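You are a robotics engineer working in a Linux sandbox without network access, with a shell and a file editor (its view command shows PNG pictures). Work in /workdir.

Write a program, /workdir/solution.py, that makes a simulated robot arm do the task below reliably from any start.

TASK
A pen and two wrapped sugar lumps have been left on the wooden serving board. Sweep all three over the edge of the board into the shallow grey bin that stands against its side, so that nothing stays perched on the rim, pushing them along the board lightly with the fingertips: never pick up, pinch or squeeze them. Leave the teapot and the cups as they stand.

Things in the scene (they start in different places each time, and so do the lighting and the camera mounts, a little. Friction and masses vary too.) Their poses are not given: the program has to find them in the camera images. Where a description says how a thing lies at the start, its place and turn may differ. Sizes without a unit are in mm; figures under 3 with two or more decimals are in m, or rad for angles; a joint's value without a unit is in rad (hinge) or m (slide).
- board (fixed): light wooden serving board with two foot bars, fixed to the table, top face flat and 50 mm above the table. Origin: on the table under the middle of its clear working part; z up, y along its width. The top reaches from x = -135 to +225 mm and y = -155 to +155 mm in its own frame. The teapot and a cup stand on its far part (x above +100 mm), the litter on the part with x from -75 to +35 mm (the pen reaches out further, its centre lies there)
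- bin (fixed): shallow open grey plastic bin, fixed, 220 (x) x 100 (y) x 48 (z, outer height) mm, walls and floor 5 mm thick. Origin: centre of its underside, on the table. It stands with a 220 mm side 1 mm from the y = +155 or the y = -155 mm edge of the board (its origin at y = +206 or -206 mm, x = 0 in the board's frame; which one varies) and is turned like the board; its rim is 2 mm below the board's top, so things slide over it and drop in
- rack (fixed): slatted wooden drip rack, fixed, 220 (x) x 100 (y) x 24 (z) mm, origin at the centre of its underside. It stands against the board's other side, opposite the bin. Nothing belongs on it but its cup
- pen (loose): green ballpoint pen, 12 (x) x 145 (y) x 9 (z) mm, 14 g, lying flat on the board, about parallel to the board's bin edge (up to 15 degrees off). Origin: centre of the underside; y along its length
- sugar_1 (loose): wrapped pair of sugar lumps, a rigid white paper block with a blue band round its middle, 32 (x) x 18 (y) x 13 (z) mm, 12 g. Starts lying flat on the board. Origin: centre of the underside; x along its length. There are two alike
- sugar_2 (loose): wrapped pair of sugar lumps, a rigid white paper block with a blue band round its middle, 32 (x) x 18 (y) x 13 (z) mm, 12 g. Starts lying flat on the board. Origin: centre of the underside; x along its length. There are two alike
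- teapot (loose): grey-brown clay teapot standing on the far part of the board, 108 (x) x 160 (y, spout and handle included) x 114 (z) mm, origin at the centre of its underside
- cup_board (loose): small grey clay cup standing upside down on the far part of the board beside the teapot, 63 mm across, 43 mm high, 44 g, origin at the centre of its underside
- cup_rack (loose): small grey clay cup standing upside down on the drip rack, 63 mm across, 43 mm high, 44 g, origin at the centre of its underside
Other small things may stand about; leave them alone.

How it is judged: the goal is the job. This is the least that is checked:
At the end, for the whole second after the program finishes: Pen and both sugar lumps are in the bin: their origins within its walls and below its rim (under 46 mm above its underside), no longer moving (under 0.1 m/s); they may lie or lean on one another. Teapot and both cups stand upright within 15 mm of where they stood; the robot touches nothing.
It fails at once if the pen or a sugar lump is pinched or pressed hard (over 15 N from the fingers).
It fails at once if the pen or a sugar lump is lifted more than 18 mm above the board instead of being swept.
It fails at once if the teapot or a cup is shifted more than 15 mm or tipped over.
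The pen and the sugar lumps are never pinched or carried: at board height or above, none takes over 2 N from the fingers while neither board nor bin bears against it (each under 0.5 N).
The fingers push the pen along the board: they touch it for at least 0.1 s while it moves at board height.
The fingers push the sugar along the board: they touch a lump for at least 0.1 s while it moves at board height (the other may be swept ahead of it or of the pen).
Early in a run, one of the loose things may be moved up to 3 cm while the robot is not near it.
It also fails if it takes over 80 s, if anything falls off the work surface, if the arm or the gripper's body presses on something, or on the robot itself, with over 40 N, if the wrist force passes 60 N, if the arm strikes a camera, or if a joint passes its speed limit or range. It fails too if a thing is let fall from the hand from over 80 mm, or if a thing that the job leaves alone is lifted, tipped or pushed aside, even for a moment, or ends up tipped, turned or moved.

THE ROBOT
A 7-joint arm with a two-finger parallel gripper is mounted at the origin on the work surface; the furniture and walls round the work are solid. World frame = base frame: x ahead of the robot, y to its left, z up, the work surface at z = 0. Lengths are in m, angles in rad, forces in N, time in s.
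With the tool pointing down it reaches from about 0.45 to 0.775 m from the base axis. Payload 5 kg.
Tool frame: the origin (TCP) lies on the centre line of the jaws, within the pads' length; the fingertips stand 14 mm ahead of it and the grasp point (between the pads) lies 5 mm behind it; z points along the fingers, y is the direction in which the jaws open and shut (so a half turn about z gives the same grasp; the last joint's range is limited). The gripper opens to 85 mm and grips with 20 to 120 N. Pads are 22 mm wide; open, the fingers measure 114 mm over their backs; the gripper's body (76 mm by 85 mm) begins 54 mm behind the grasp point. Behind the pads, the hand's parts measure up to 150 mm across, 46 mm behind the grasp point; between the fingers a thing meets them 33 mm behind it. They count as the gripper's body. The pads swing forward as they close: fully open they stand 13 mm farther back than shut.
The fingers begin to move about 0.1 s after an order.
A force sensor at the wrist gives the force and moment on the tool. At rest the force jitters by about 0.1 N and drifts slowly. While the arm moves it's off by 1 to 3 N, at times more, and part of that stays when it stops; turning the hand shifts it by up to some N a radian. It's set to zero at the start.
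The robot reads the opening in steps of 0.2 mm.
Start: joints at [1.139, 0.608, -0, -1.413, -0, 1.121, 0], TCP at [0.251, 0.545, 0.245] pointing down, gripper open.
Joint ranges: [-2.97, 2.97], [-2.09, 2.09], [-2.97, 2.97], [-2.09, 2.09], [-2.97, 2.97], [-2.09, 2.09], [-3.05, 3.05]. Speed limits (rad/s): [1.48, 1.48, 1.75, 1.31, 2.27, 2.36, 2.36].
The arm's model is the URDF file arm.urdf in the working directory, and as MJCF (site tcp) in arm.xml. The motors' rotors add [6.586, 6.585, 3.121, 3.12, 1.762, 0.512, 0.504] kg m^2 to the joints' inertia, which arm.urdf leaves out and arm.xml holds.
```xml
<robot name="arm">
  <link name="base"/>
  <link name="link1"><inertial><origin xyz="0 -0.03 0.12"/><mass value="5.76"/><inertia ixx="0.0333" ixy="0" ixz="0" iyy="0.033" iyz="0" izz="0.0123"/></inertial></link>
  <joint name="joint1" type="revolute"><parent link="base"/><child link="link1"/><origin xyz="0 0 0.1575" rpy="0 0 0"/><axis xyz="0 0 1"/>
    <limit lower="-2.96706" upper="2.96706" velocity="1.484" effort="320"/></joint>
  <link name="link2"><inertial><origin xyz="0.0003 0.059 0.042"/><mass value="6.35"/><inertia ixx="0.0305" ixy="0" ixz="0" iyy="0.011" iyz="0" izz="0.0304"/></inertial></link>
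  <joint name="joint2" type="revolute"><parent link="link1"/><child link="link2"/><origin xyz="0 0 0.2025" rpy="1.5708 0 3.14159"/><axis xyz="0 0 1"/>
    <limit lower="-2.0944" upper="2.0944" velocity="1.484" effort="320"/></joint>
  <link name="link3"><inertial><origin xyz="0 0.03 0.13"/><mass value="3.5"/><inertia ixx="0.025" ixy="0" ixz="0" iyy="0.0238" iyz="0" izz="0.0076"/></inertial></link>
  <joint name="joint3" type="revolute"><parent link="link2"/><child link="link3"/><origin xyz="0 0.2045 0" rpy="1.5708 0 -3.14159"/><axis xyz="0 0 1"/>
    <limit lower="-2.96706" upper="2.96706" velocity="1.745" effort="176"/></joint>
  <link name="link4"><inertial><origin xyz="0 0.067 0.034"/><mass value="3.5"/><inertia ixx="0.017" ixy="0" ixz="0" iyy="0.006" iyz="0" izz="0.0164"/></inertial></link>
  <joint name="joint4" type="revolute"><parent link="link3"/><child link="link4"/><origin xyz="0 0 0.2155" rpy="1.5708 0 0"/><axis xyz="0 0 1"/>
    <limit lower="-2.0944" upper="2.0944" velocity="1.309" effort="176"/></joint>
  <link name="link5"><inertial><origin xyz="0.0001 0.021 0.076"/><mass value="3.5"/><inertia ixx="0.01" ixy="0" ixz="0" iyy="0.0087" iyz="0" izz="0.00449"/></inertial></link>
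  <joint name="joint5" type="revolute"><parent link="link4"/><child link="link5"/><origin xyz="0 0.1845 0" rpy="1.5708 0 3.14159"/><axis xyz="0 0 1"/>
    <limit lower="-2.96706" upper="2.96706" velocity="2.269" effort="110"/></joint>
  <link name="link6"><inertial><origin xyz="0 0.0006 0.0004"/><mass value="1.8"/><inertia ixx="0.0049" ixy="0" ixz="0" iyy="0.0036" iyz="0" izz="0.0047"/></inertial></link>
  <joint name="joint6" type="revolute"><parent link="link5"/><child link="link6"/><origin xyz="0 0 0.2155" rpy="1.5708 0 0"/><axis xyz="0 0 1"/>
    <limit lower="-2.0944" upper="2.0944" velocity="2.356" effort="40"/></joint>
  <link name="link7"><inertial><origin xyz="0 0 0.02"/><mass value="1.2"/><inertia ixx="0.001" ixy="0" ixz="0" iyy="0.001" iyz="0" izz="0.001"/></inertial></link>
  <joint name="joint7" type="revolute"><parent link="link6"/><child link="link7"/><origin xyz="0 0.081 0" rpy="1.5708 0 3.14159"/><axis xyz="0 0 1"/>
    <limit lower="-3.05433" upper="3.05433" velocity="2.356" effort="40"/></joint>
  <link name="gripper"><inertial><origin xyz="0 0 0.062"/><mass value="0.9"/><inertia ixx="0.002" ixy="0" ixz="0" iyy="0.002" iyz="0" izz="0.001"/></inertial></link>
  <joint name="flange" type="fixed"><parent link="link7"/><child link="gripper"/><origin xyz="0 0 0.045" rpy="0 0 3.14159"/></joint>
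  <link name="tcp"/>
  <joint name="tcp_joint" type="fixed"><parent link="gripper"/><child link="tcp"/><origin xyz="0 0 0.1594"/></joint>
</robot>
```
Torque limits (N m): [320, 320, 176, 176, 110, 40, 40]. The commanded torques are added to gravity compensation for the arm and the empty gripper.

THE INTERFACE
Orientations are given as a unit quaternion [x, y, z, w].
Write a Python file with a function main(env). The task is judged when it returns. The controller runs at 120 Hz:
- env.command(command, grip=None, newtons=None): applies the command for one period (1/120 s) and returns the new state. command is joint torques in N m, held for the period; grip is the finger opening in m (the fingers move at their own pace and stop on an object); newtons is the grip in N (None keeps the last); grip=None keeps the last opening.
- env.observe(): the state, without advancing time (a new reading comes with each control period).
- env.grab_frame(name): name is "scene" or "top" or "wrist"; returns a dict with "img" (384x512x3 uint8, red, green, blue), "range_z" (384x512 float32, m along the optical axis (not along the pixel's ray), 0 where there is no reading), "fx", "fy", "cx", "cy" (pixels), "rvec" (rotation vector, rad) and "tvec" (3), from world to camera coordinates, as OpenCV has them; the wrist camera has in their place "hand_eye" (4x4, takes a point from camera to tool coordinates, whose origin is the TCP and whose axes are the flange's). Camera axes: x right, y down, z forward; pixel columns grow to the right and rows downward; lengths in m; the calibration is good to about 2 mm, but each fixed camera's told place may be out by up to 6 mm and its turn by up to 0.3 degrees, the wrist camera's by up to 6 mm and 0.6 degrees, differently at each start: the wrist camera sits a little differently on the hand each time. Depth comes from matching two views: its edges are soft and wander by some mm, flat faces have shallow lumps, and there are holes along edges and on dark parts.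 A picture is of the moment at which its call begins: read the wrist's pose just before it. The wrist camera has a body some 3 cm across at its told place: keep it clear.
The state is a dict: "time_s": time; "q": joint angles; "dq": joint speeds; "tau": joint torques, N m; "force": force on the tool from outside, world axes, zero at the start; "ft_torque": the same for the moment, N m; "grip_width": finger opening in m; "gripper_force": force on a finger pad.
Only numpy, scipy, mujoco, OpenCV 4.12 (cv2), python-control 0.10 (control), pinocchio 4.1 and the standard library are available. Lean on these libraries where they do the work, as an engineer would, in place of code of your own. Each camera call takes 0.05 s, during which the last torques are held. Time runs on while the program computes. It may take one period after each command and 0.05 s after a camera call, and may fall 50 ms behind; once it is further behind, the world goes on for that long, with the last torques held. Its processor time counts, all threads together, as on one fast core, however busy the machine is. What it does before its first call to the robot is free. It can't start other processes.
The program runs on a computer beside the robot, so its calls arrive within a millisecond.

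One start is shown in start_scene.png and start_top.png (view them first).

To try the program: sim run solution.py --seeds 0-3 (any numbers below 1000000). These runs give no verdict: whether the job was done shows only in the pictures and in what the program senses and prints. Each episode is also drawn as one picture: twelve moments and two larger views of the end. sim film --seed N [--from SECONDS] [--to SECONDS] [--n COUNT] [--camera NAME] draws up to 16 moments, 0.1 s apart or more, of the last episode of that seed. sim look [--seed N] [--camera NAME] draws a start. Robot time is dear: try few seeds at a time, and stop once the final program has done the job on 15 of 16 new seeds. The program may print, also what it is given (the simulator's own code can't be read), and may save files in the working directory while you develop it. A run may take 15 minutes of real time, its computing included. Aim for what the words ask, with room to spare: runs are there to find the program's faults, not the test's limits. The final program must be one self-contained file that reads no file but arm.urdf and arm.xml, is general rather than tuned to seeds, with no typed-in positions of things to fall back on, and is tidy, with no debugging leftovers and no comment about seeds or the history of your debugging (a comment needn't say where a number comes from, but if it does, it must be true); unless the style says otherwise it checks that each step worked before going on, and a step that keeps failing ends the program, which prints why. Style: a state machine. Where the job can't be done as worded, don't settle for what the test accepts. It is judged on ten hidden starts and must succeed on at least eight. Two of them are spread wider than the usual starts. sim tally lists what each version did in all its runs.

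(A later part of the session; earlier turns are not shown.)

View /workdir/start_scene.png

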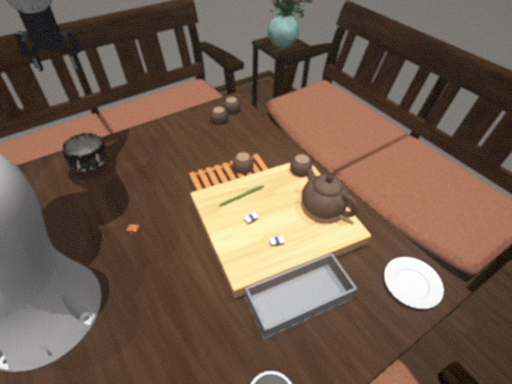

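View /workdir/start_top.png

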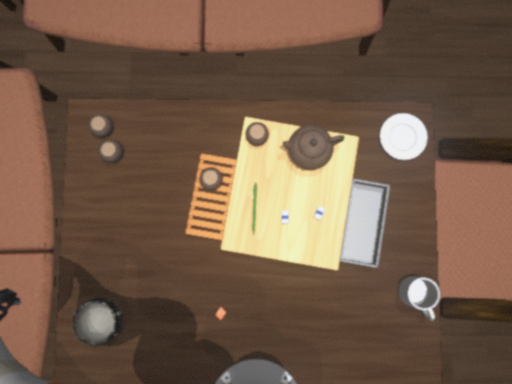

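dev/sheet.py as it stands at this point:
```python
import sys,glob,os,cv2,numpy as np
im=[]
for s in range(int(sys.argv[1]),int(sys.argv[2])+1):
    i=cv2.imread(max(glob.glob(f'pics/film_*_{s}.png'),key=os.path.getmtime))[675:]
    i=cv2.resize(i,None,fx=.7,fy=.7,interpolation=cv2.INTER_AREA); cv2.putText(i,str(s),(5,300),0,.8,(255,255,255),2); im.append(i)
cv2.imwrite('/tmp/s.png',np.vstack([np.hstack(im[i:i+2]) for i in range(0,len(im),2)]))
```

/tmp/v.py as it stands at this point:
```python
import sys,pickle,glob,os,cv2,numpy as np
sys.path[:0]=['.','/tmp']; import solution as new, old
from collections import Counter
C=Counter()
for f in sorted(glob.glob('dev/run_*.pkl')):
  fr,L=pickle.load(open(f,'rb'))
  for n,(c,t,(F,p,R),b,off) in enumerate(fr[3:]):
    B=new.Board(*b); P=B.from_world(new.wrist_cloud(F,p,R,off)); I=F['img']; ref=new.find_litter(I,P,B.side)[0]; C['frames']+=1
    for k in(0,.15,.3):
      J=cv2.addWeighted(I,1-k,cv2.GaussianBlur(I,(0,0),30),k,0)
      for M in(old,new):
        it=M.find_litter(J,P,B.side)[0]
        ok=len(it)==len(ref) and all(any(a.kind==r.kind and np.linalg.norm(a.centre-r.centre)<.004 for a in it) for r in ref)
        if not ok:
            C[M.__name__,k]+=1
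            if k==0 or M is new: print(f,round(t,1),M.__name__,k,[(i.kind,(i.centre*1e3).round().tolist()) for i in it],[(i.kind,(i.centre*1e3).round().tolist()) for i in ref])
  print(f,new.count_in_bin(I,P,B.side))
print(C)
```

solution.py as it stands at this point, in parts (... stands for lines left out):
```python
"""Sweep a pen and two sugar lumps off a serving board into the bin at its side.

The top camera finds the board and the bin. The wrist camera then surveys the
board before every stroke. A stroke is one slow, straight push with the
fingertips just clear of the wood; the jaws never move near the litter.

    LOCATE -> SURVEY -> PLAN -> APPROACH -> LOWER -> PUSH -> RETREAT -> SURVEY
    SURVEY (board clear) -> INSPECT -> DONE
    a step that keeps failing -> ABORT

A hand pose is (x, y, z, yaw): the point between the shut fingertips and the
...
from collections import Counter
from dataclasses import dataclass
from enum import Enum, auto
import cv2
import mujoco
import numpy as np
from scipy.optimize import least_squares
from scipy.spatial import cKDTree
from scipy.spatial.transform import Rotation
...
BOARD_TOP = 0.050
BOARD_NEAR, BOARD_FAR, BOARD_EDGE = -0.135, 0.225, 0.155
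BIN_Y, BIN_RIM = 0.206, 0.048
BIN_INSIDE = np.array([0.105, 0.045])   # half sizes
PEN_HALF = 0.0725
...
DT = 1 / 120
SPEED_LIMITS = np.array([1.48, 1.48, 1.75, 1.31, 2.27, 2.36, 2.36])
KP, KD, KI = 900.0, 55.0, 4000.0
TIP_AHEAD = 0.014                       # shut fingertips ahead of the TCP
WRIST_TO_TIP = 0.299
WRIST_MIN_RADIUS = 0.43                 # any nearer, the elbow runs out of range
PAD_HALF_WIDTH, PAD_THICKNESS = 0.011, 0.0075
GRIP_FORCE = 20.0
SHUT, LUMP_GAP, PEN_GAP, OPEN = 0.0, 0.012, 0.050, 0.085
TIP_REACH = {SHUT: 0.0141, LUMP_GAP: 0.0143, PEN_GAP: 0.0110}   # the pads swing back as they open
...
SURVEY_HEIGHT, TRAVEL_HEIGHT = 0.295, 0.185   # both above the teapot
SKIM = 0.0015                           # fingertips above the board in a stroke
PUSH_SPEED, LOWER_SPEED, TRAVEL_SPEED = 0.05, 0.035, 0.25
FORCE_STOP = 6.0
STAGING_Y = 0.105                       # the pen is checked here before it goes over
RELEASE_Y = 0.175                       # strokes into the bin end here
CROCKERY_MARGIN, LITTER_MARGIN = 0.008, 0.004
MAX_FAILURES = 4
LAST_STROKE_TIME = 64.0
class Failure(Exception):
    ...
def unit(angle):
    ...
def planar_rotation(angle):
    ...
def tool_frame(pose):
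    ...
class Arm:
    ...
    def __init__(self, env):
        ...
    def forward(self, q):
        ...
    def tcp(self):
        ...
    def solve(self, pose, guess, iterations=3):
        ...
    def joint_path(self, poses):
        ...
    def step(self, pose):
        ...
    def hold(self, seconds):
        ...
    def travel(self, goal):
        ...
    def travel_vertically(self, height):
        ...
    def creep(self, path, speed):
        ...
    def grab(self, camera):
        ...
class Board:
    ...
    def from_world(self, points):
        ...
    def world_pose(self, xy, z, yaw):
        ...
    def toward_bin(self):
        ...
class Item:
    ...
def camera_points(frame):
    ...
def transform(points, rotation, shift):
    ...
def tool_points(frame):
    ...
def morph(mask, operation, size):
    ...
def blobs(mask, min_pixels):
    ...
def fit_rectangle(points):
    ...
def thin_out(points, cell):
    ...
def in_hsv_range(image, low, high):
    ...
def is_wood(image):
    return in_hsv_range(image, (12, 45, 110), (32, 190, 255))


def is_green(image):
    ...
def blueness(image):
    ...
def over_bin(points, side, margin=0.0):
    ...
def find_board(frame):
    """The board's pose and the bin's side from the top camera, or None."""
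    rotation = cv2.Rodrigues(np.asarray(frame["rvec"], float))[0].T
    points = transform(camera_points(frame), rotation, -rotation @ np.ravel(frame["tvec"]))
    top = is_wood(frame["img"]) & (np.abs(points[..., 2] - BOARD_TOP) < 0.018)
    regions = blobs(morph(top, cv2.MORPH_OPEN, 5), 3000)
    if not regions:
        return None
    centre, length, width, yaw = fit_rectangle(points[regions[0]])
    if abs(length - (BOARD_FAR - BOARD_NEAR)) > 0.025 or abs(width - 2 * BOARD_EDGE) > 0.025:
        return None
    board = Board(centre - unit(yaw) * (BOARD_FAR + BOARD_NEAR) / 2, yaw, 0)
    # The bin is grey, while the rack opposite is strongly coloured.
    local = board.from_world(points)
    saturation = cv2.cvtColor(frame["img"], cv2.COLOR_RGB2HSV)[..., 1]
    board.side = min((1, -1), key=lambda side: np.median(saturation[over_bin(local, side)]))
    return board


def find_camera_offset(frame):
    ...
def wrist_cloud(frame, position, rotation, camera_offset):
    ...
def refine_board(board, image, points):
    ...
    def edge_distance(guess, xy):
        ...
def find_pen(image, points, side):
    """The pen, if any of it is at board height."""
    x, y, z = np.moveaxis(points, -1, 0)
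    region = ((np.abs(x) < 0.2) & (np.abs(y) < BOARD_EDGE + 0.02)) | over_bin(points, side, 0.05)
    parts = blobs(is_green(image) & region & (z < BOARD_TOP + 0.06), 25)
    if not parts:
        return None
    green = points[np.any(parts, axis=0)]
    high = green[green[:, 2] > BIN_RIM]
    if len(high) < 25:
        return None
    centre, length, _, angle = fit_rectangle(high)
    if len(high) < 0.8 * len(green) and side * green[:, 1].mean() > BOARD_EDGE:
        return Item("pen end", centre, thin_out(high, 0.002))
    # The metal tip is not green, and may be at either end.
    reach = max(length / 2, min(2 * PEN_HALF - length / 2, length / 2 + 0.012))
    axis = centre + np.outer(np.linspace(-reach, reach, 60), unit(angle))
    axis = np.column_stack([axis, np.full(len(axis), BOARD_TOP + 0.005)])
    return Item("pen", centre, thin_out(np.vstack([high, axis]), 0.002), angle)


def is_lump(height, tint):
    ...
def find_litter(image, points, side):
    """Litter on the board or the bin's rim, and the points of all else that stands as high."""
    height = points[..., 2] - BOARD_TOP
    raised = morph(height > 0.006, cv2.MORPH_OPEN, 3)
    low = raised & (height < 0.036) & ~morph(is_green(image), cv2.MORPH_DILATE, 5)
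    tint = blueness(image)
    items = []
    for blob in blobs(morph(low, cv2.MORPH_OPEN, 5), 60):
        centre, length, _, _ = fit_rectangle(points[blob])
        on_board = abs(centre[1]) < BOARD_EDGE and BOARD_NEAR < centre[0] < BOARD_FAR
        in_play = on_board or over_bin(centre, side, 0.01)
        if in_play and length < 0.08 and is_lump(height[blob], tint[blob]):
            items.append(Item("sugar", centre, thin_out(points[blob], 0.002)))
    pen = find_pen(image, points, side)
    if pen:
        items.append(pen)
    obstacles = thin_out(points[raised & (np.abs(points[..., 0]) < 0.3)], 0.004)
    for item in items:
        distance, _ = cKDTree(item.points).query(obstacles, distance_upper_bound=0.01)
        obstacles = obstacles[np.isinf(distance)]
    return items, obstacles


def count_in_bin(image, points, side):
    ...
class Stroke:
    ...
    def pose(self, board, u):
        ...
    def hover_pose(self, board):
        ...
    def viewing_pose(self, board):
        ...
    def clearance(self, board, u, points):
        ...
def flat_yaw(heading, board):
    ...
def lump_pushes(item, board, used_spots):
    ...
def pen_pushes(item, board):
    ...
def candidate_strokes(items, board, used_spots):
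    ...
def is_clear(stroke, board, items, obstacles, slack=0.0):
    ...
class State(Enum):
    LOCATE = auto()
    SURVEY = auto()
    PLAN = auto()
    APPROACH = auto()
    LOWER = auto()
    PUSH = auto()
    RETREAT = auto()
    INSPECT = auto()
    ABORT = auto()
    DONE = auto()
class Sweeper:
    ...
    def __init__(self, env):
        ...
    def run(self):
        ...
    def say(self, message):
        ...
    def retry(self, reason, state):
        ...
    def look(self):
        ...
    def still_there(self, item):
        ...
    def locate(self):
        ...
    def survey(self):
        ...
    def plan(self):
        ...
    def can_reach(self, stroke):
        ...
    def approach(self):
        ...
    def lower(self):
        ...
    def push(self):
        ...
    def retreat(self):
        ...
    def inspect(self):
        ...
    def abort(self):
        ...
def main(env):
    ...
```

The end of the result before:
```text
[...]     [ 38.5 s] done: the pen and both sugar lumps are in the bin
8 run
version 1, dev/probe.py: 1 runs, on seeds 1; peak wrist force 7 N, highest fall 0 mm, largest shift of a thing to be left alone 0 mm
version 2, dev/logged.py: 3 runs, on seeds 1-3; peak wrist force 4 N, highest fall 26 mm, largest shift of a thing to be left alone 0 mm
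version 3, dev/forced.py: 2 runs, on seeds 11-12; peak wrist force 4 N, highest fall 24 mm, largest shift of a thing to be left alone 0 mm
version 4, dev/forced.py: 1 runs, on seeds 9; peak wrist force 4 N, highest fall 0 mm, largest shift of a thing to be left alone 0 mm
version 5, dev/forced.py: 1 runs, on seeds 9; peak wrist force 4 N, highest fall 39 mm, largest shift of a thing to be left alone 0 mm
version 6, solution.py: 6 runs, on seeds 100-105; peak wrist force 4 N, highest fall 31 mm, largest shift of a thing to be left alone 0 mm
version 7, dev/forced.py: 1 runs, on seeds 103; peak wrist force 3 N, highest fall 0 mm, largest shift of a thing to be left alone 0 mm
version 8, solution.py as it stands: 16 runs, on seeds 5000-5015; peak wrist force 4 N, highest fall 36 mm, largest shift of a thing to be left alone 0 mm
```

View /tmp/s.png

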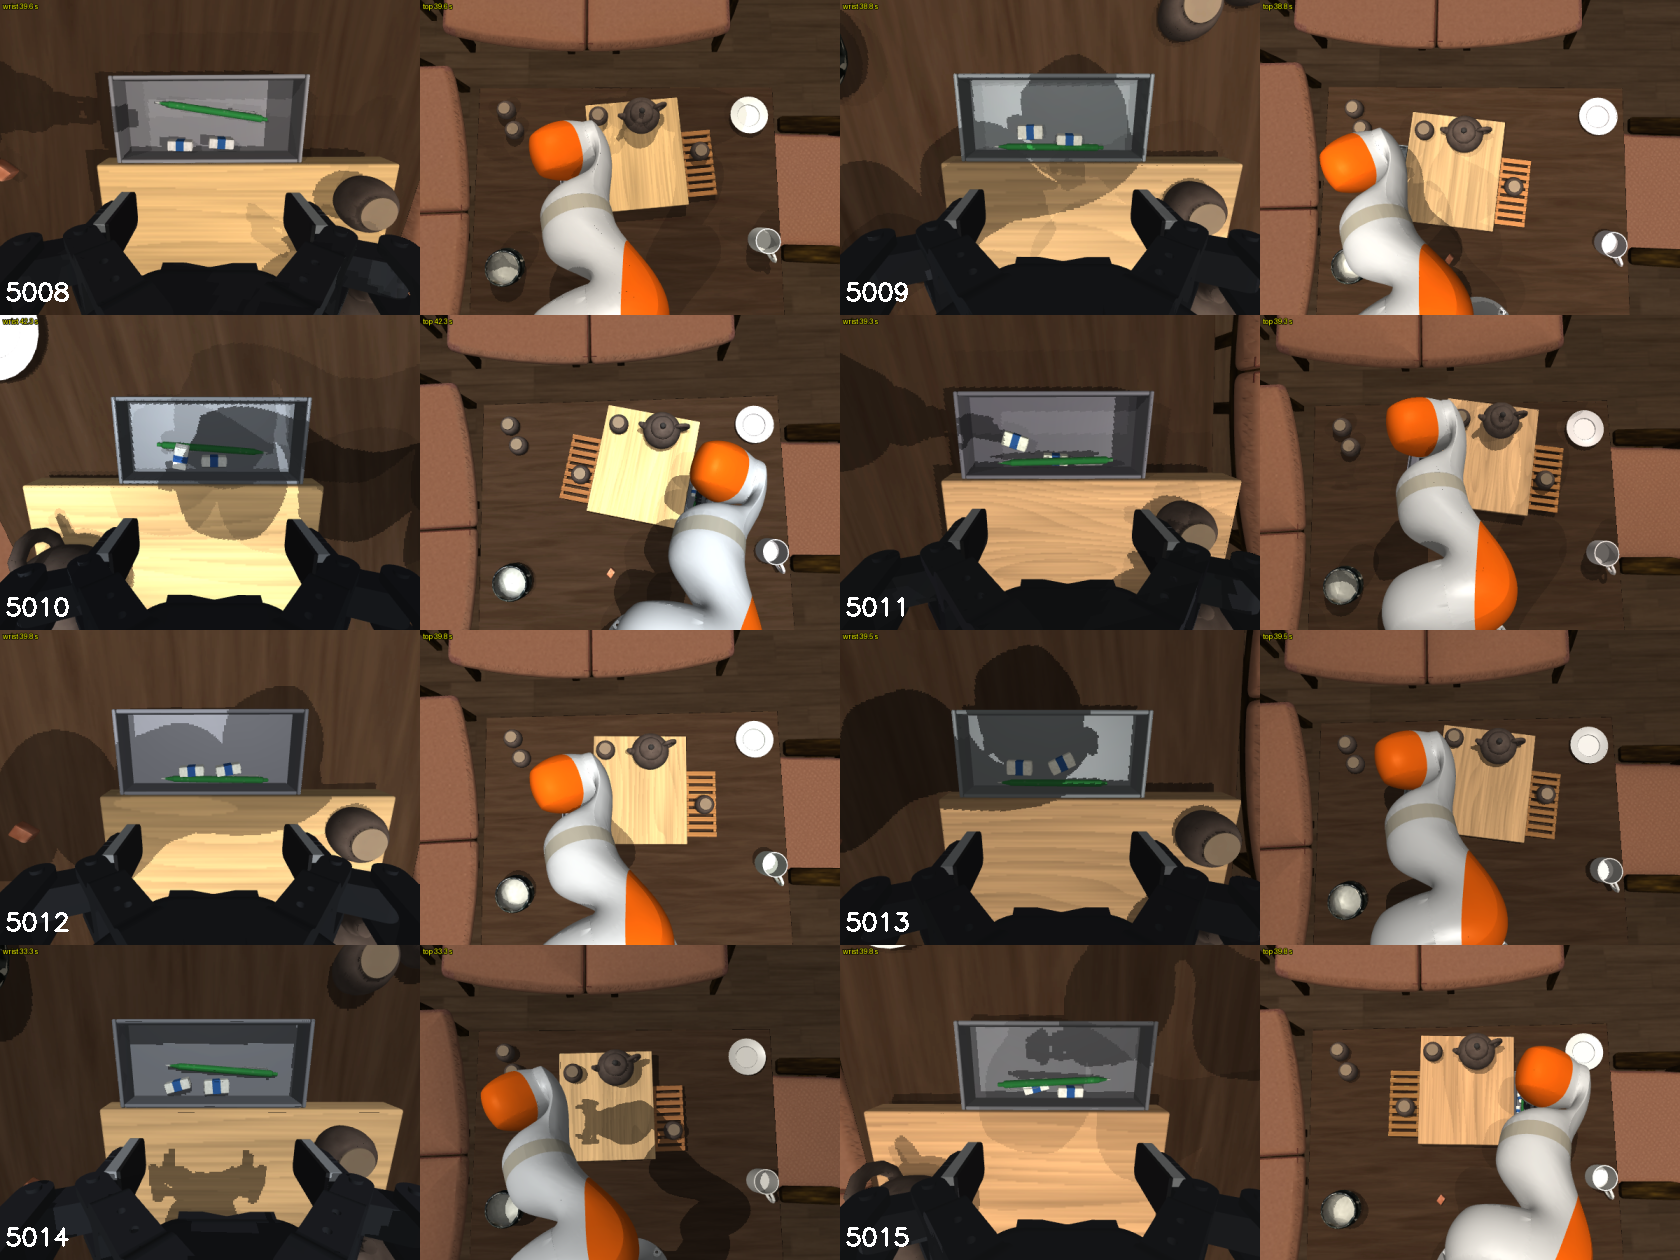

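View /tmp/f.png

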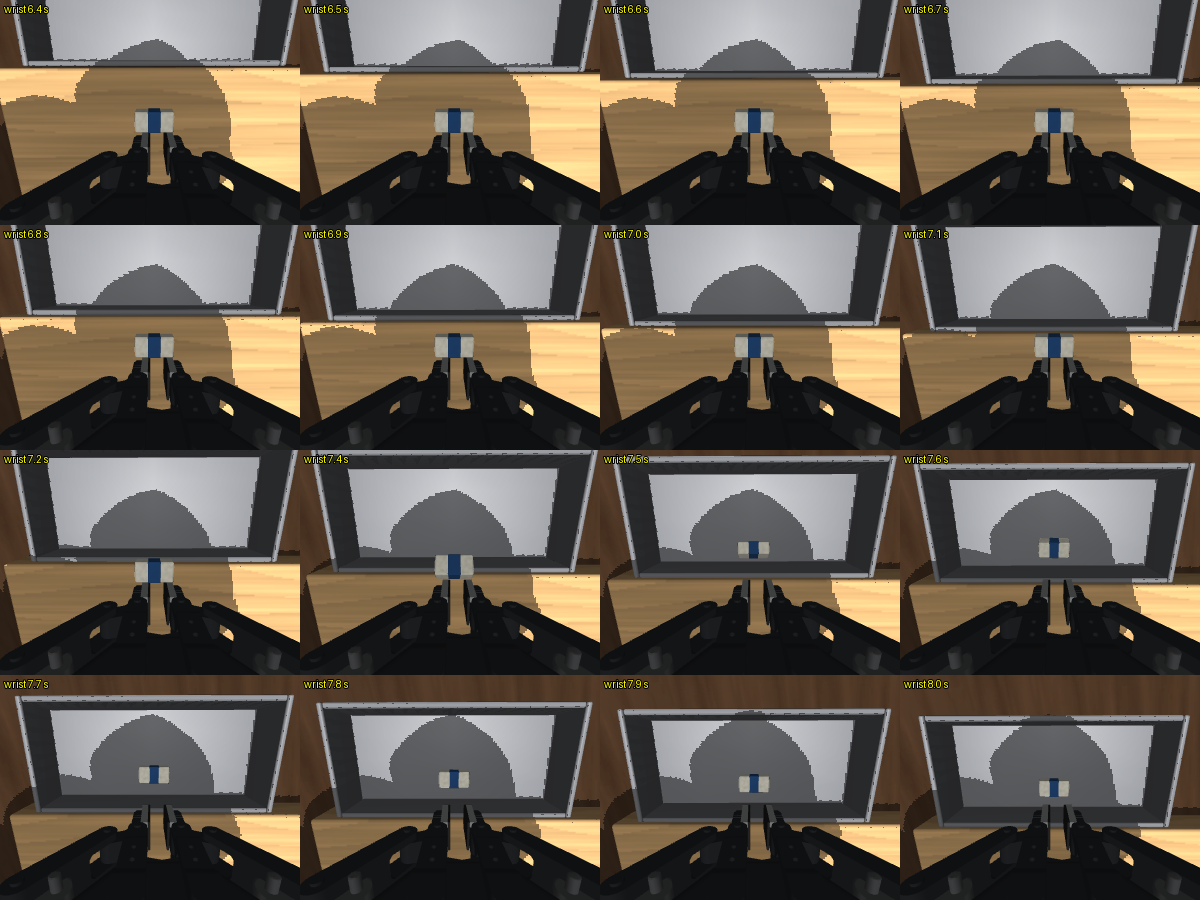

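```bash
cd /workdir; f=$(sim look --seed 5010 --camera top | awk '{print $NF}'); echo 5010 $f >> /tmp/looks; python3 - $f <<'EOF'
import sys; sys.path.insert(0,'.')
from solution import *
I=cv2.imread(sys.argv[1])[...,::-1].copy(); H=cv2.cvtColor(I,cv2.COLOR_RGB2HSV)
b=morph(blobs(morph((I[...,1]>200)&(H[...,1]>20)&(H[...,0]<40),cv2.MORPH_OPEN,5),3000)[0],cv2.MORPH_ERODE,3)
print(np.percentile(H[b],[1,10,50,90,99],axis=0).T,is_wood(I)[b].mean())
J=I.copy(); J[morph(is_wood(I),cv2.MORPH_OPEN,5)]=(255,0,0)
cv2.imwrite('/tmp/m.png',np.hstack([I,J])[...,::-1])
EOF
```

View /tmp/m.png

```text
[[ 26.  28.  30.  30.  31.]
 [ 37.  45.  58.  71.  77.]
 [231. 234. 235. 235. 236.]] 0.9092182438938983
```

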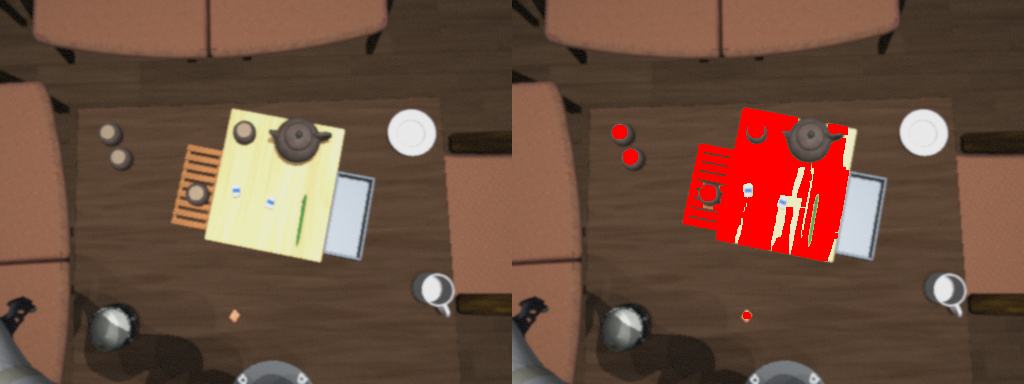

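```bash
cd /workdir; cp solution.py /tmp/old.py; python3 - <<'EOF'
s=open('solution.py').read()
def rep(a,b):
    global s
    assert a in s,a
    s=s.replace(a,b)
rep('''    return in_hsv_range(image, (12, 45, 110), (32, 190, 255))
''','''    """Tan, or the pale yellow to which strong light bleaches it."""
    return (in_hsv_range(image, (10, 45, 110), (32, 190, 255))
            | in_hsv_range(image, (22, 12, 200), (38, 190, 255)))
''')
rep('''    top = is_wood(frame["img"]) & (np.abs(points[..., 2] - BOARD_TOP) < 0.018)
    regions = blobs(morph(top, cv2.MORPH_OPEN, 5), 3000)
''','''    height = points[..., 2]
    top = is_wood(frame["img"]) & (np.abs(height - BOARD_TOP) < 0.025)
    if not top.any():
        return None
    top &= np.abs(height - np.median(height[top])) < 0.014
    regions = blobs(morph(morph(top, cv2.MORPH_OPEN, 5), cv2.MORPH_CLOSE, 5) & top, 3000)
'''.replace("morph(morph(top, cv2.MORPH_OPEN, 5), cv2.MORPH_CLOSE, 5) & top","morph(top, cv2.MORPH_OPEN, 5)"))
rep("blobs(is_green(image) & region &","blobs(morph(is_green(image), cv2.MORPH_OPEN, 3) & region &")
rep("the jaws never move near the litter.","the jaws are set before they come down.")
open('solution.py','w').write(s)
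EOF
(cat solution.py dev/tail.py; echo "def hook(S): S.lower=lambda: State.DONE") > dev/forced.py; sim run dev/forced.py --seeds 5010
cat > /tmp/v.py <<'EOF'
import sys,pickle,glob,os,cv2,numpy as np
sys.path[:0]=['.','/tmp']; import solution as new, old
from collections import Counter
C=Counter(); rng=np.random.default_rng(0)
def ex(I,g): return I if g==1 else np.clip(np.minimum(I*g,235)+rng.normal(0,.7,I.shape),0,255).astype('u1')
for f in sorted(glob.glob('dev/run_*.pkl'),key=os.path.getmtime):
  fr,L=pickle.load(open(f,'rb')); B=new.Board(*fr[3][3]); T=fr[1][2][0]
  for M in(old,new):
    r=[]
    for g in(.7,1,1.1,1.2,1.35):
      b=M.find_board({**T,'img':ex(T['img'],g)}); r.append(None if b is None else (round(np.linalg.norm(b.origin-B.origin)*1e3),b.side==B.side))
    print(f,M.__name__[:3],r)
  for c,t,(F,p,R),b,off in fr[2:]:
    W=old.wrist_cloud(F,p,R,off); P=B.from_world(W); ref=old.find_litter(F['img'],P,B.side)[0]; C['frames']+=1
    for g in(.8,1,1.2,1.4):
      J=ex(F['img'],g); it=new.find_litter(J,P,B.side)[0]
      if not(len(it)==len(ref) and all(any(a.kind==r.kind and np.linalg.norm(a.centre-r.centre)<.004 for a in it) for r in ref)):
        C['items',g]+=1; print('   ',round(t,1),g,[(i.kind,(i.centre*1e3).round().tolist()) for i in it],[(i.kind,(i.centre*1e3).round().tolist()) for i in ref])
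      if p[2]>.3:
        b=new.refine_board(B,J,W)
        if b is None or np.linalg.norm(b.origin-B.origin)>.004: C['board',g]+=1; print('    board',g,b and (b.origin-B.origin))
print(C)
EOF
python3 /tmp/v.py
```

```text
seed 5010: ran (6.63 s)
  peaks (forces smoothed over 0.04 s; joint_speed as a share of its limit): {'wrist_N': 1.73, 'joint_speed': 0.55}
  printed:
        survey [ 0.5413 -0.0121] -0.223 -1 [('sugar', [-8.0, 3.0], 0), ('sugar', [6.0, 99.0], 0), ('pen', [-37.0, -85.0], 0)]
    dev/run_332383.pkl max gap 0.058 offset [-0.00443731 -0.00205426  0.        ] top board (array([ 0.54111871, -0.01594371]), np.float64(-0.22481274078985614), -1)
seed 5010 drawn, picture: /workdir/pics/film_32_5010.png
1 run
dev/run_233790.pkl old [(7, True), (7, True), None, None, None]
dev/run_233790.pkl sol [(5, True), (5, True), (5, True), (5, True), None]
    board 1.4 None
    board 1.4 None
    board 1.4 None
    board 1.4 None
dev/run_336012.pkl old [(6, True), (5, True), (6, True), None, None]
dev/run_336012.pkl sol [(6, True), (6, True), (6, True), (6, True), None]
dev/run_221830.pkl old [(10, True), (10, True), (9, True), (10, True), None]
dev/run_221830.pkl sol [(10, True), (10, True), (10, True), (10, True), (10, True)]
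dev/run_27925.pkl old [(6, True), (6, True), None, None, None]
dev/run_27925.pkl sol [(6, True), (6, True), (6, True), (6, True), None]
    board 1.4 [-0.00231577 -0.01046007]
    board 1.4 [-0.002229   -0.00866462]
    board 1.4 [-0.00149565 -0.00800326]
    board 1.4 [-0.00190786 -0.00914815]
    board 1.4 None
dev/run_131781.pkl old [(7, True), (8, True), (8, True), None, None]
dev/run_131781.pkl sol [(8, True), (9, True), (9, True), (9, True), None]
dev/run_273469.pkl old [(9, True), (8, True), (8, True), None, None]
dev/run_273469.pkl sol [(7, True), (7, True), (7, True), (7, True), None]
dev/run_125339.pkl old [(13, True), (13, True), None, None, None]
dev/run_125339.pkl sol [(13, True), (13, True), (13, True), (13, True), None]
dev/run_332383.pkl old [None, None, None, None, None]
dev/run_332383.pkl sol [None, (4, True), (4, True), None, None]
Counter({'frames': 74, ('board', 1.4): 9})
```

```bash
cd /workdir; sim run solution.py --seeds 70000-70007 | grep -v -e drawn -e pushing -e printed; python3 dev/sheet.py 70000 70007
```

View /tmp/s.png

```text
seed 70000: ran (41.84 s)
  peaks (forces smoothed over 0.04 s; joint_speed as a share of its limit): {'wrist_N': 4.16, 'joint_speed': 0.55}
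    [ 40.5 s] done: the pen and both sugar lumps are in the bin
seed 70001: ran (39.51 s)
  peaks (forces smoothed over 0.04 s; joint_speed as a share of its limit): {'wrist_N': 4.16, 'joint_speed': 0.55}
    [ 38.2 s] done: the pen and both sugar lumps are in the bin
seed 70002: ran (41.86 s)
  peaks (forces smoothed over 0.04 s; joint_speed as a share of its limit): {'wrist_N': 4.14, 'joint_speed': 0.54}
    [ 40.6 s] done: the pen and both sugar lumps are in the bin
seed 70003: ran (39.02 s)
  peaks (forces smoothed over 0.04 s; joint_speed as a share of its limit): {'wrist_N': 4.16, 'joint_speed': 0.6}
    [ 37.7 s] done: the pen and both sugar lumps are in the bin
seed 70004: ran (40.2 s)
  peaks (forces smoothed over 0.04 s; joint_speed as a share of its limit): {'wrist_N': 4.17, 'joint_speed': 0.57}
    [ 38.9 s] done: the pen and both sugar lumps are in the bin
seed 70005: ran (40.85 s)
  peaks (forces smoothed over 0.04 s; joint_speed as a share of its limit): {'wrist_N': 4.17, 'joint_speed': 0.55}
    [ 39.5 s] done: the pen and both sugar lumps are in the bin
seed 70006: ran (40.09 s)
  peaks (forces smoothed over 0.04 s; joint_speed as a share of its limit): {'wrist_N': 4.14, 'joint_speed': 0.58}
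    [ 38.8 s] done: the pen and both sugar lumps are in the bin
seed 70007: ran (39.17 s)
  peaks (forces smoothed over 0.04 s; joint_speed as a share of its limit): {'wrist_N': 4.16, 'joint_speed': 0.59}
    [ 37.9 s] done: the pen and both sugar lumps are in the bin
8 run
```

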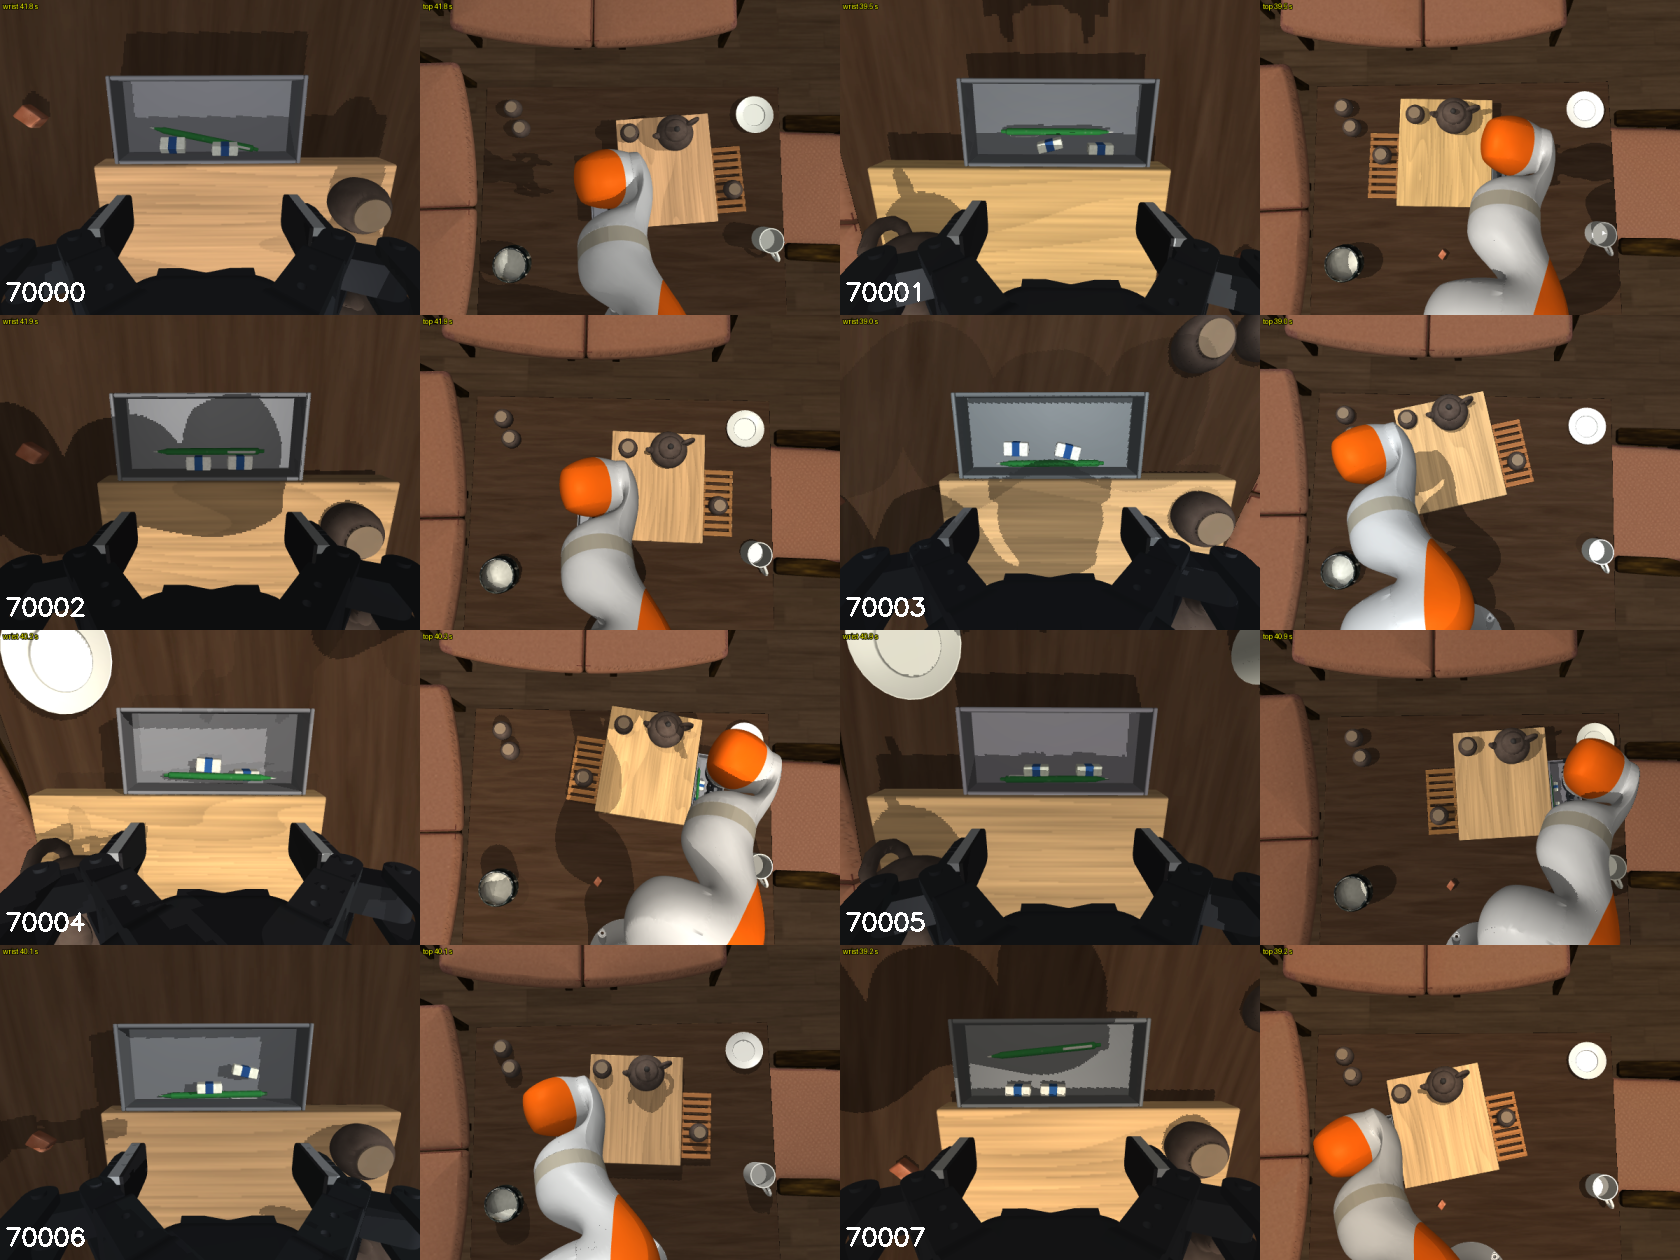

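```bash
cd /workdir; sim run solution.py --seeds 70008-70015 | grep -v -e drawn -e pushing -e printed; python3 dev/sheet.py 70008 70015; sim tally | tail -3; grep -n -i -E "seed|debug|pickle|open\(" solution.py
```

View /tmp/s.png

```text
seed 70008: ran (34.94 s)
  peaks (forces smoothed over 0.04 s; joint_speed as a share of its limit): {'wrist_N': 4.16, 'joint_speed': 0.56}
    [ 33.6 s] done: the pen and both sugar lumps are in the bin
seed 70009: ran (39.95 s)
  peaks (forces smoothed over 0.04 s; joint_speed as a share of its limit): {'wrist_N': 4.14, 'joint_speed': 0.59}
    [ 38.6 s] done: the pen and both sugar lumps are in the bin
seed 70010: ran (40.07 s)
  peaks (forces smoothed over 0.04 s; joint_speed as a share of its limit): {'wrist_N': 4.21, 'joint_speed': 0.57}
    [ 38.8 s] done: the pen and both sugar lumps are in the bin
seed 70011: ran (39.89 s)
  peaks (forces smoothed over 0.04 s; joint_speed as a share of its limit): {'wrist_N': 4.17, 'joint_speed': 0.59}
    [ 38.6 s] done: the pen and both sugar lumps are in the bin
seed 70012: ran (40.02 s)
  peaks (forces smoothed over 0.04 s; joint_speed as a share of its limit): {'wrist_N': 4.14, 'joint_speed': 0.54}
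    [ 38.7 s] done: the pen and both sugar lumps are in the bin
seed 70013: ran (40.26 s)
  peaks (forces smoothed over 0.04 s; joint_speed as a share of its limit): {'wrist_N': 4.16, 'joint_speed': 0.56}
    [ 39.0 s] done: the pen and both sugar lumps are in the bin
seed 70014: ran (40.38 s)
  peaks (forces smoothed over 0.04 s; joint_speed as a share of its limit): {'wrist_N': 4.18, 'joint_speed': 0.56}
    [ 39.1 s] done: the pen and both sugar lumps are in the bin
seed 70015: ran (39.78 s)
  peaks (forces smoothed over 0.04 s; joint_speed as a share of its limit): {'wrist_N': 4.23, 'joint_speed': 0.57}
    [ 38.5 s] done: the pen and both sugar lumps are in the bin
8 run
version 8, solution.py: 16 runs, on seeds 5000-5015; peak wrist force 4 N, highest fall 36 mm, largest shift of a thing to be left alone 0 mm
version 9, dev/forced.py: 1 runs, on seeds 5010; peak wrist force 2 N, highest fall 0 mm, largest shift of a thing to be left alone 0 mm
version 10, solution.py as it stands: 16 runs, on seeds 70000-70015; peak wrist force 4 N, highest fall 34 mm, largest shift of a thing to be left alone 0 mm
```

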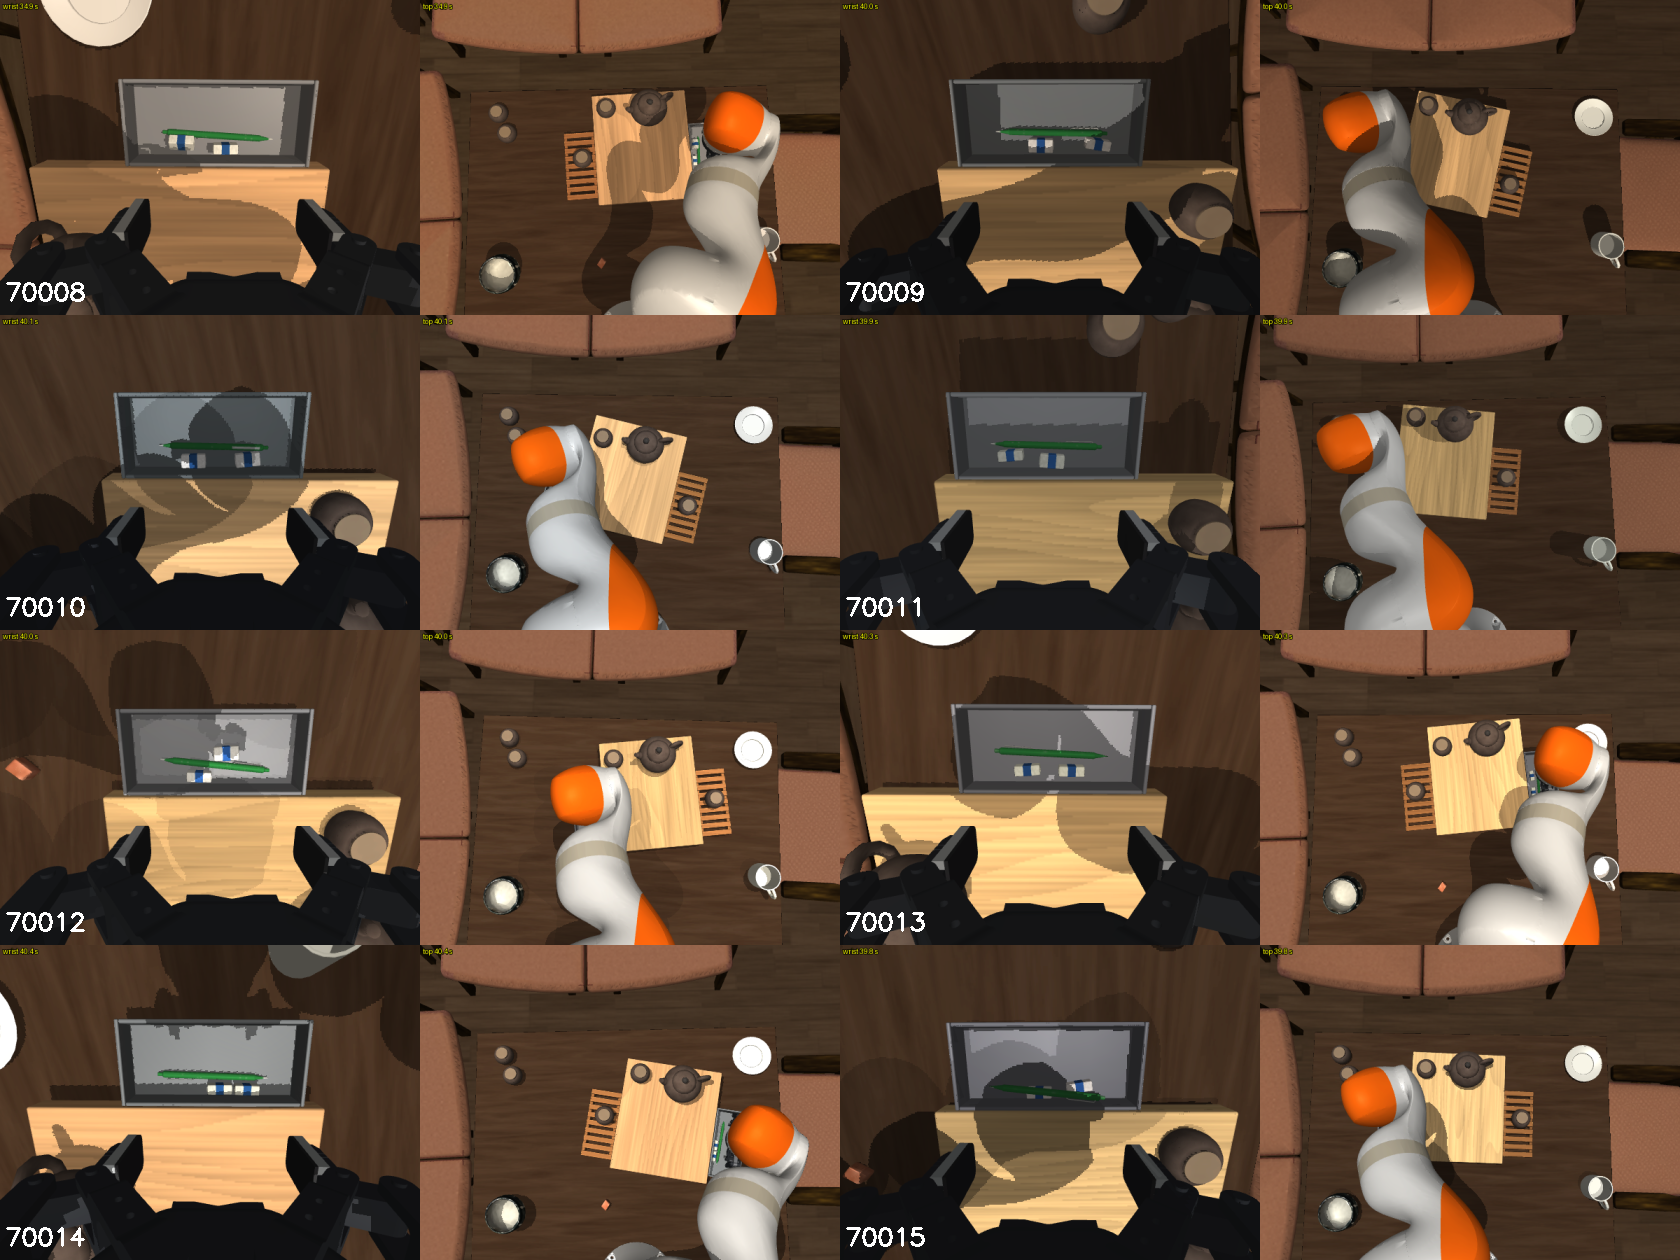

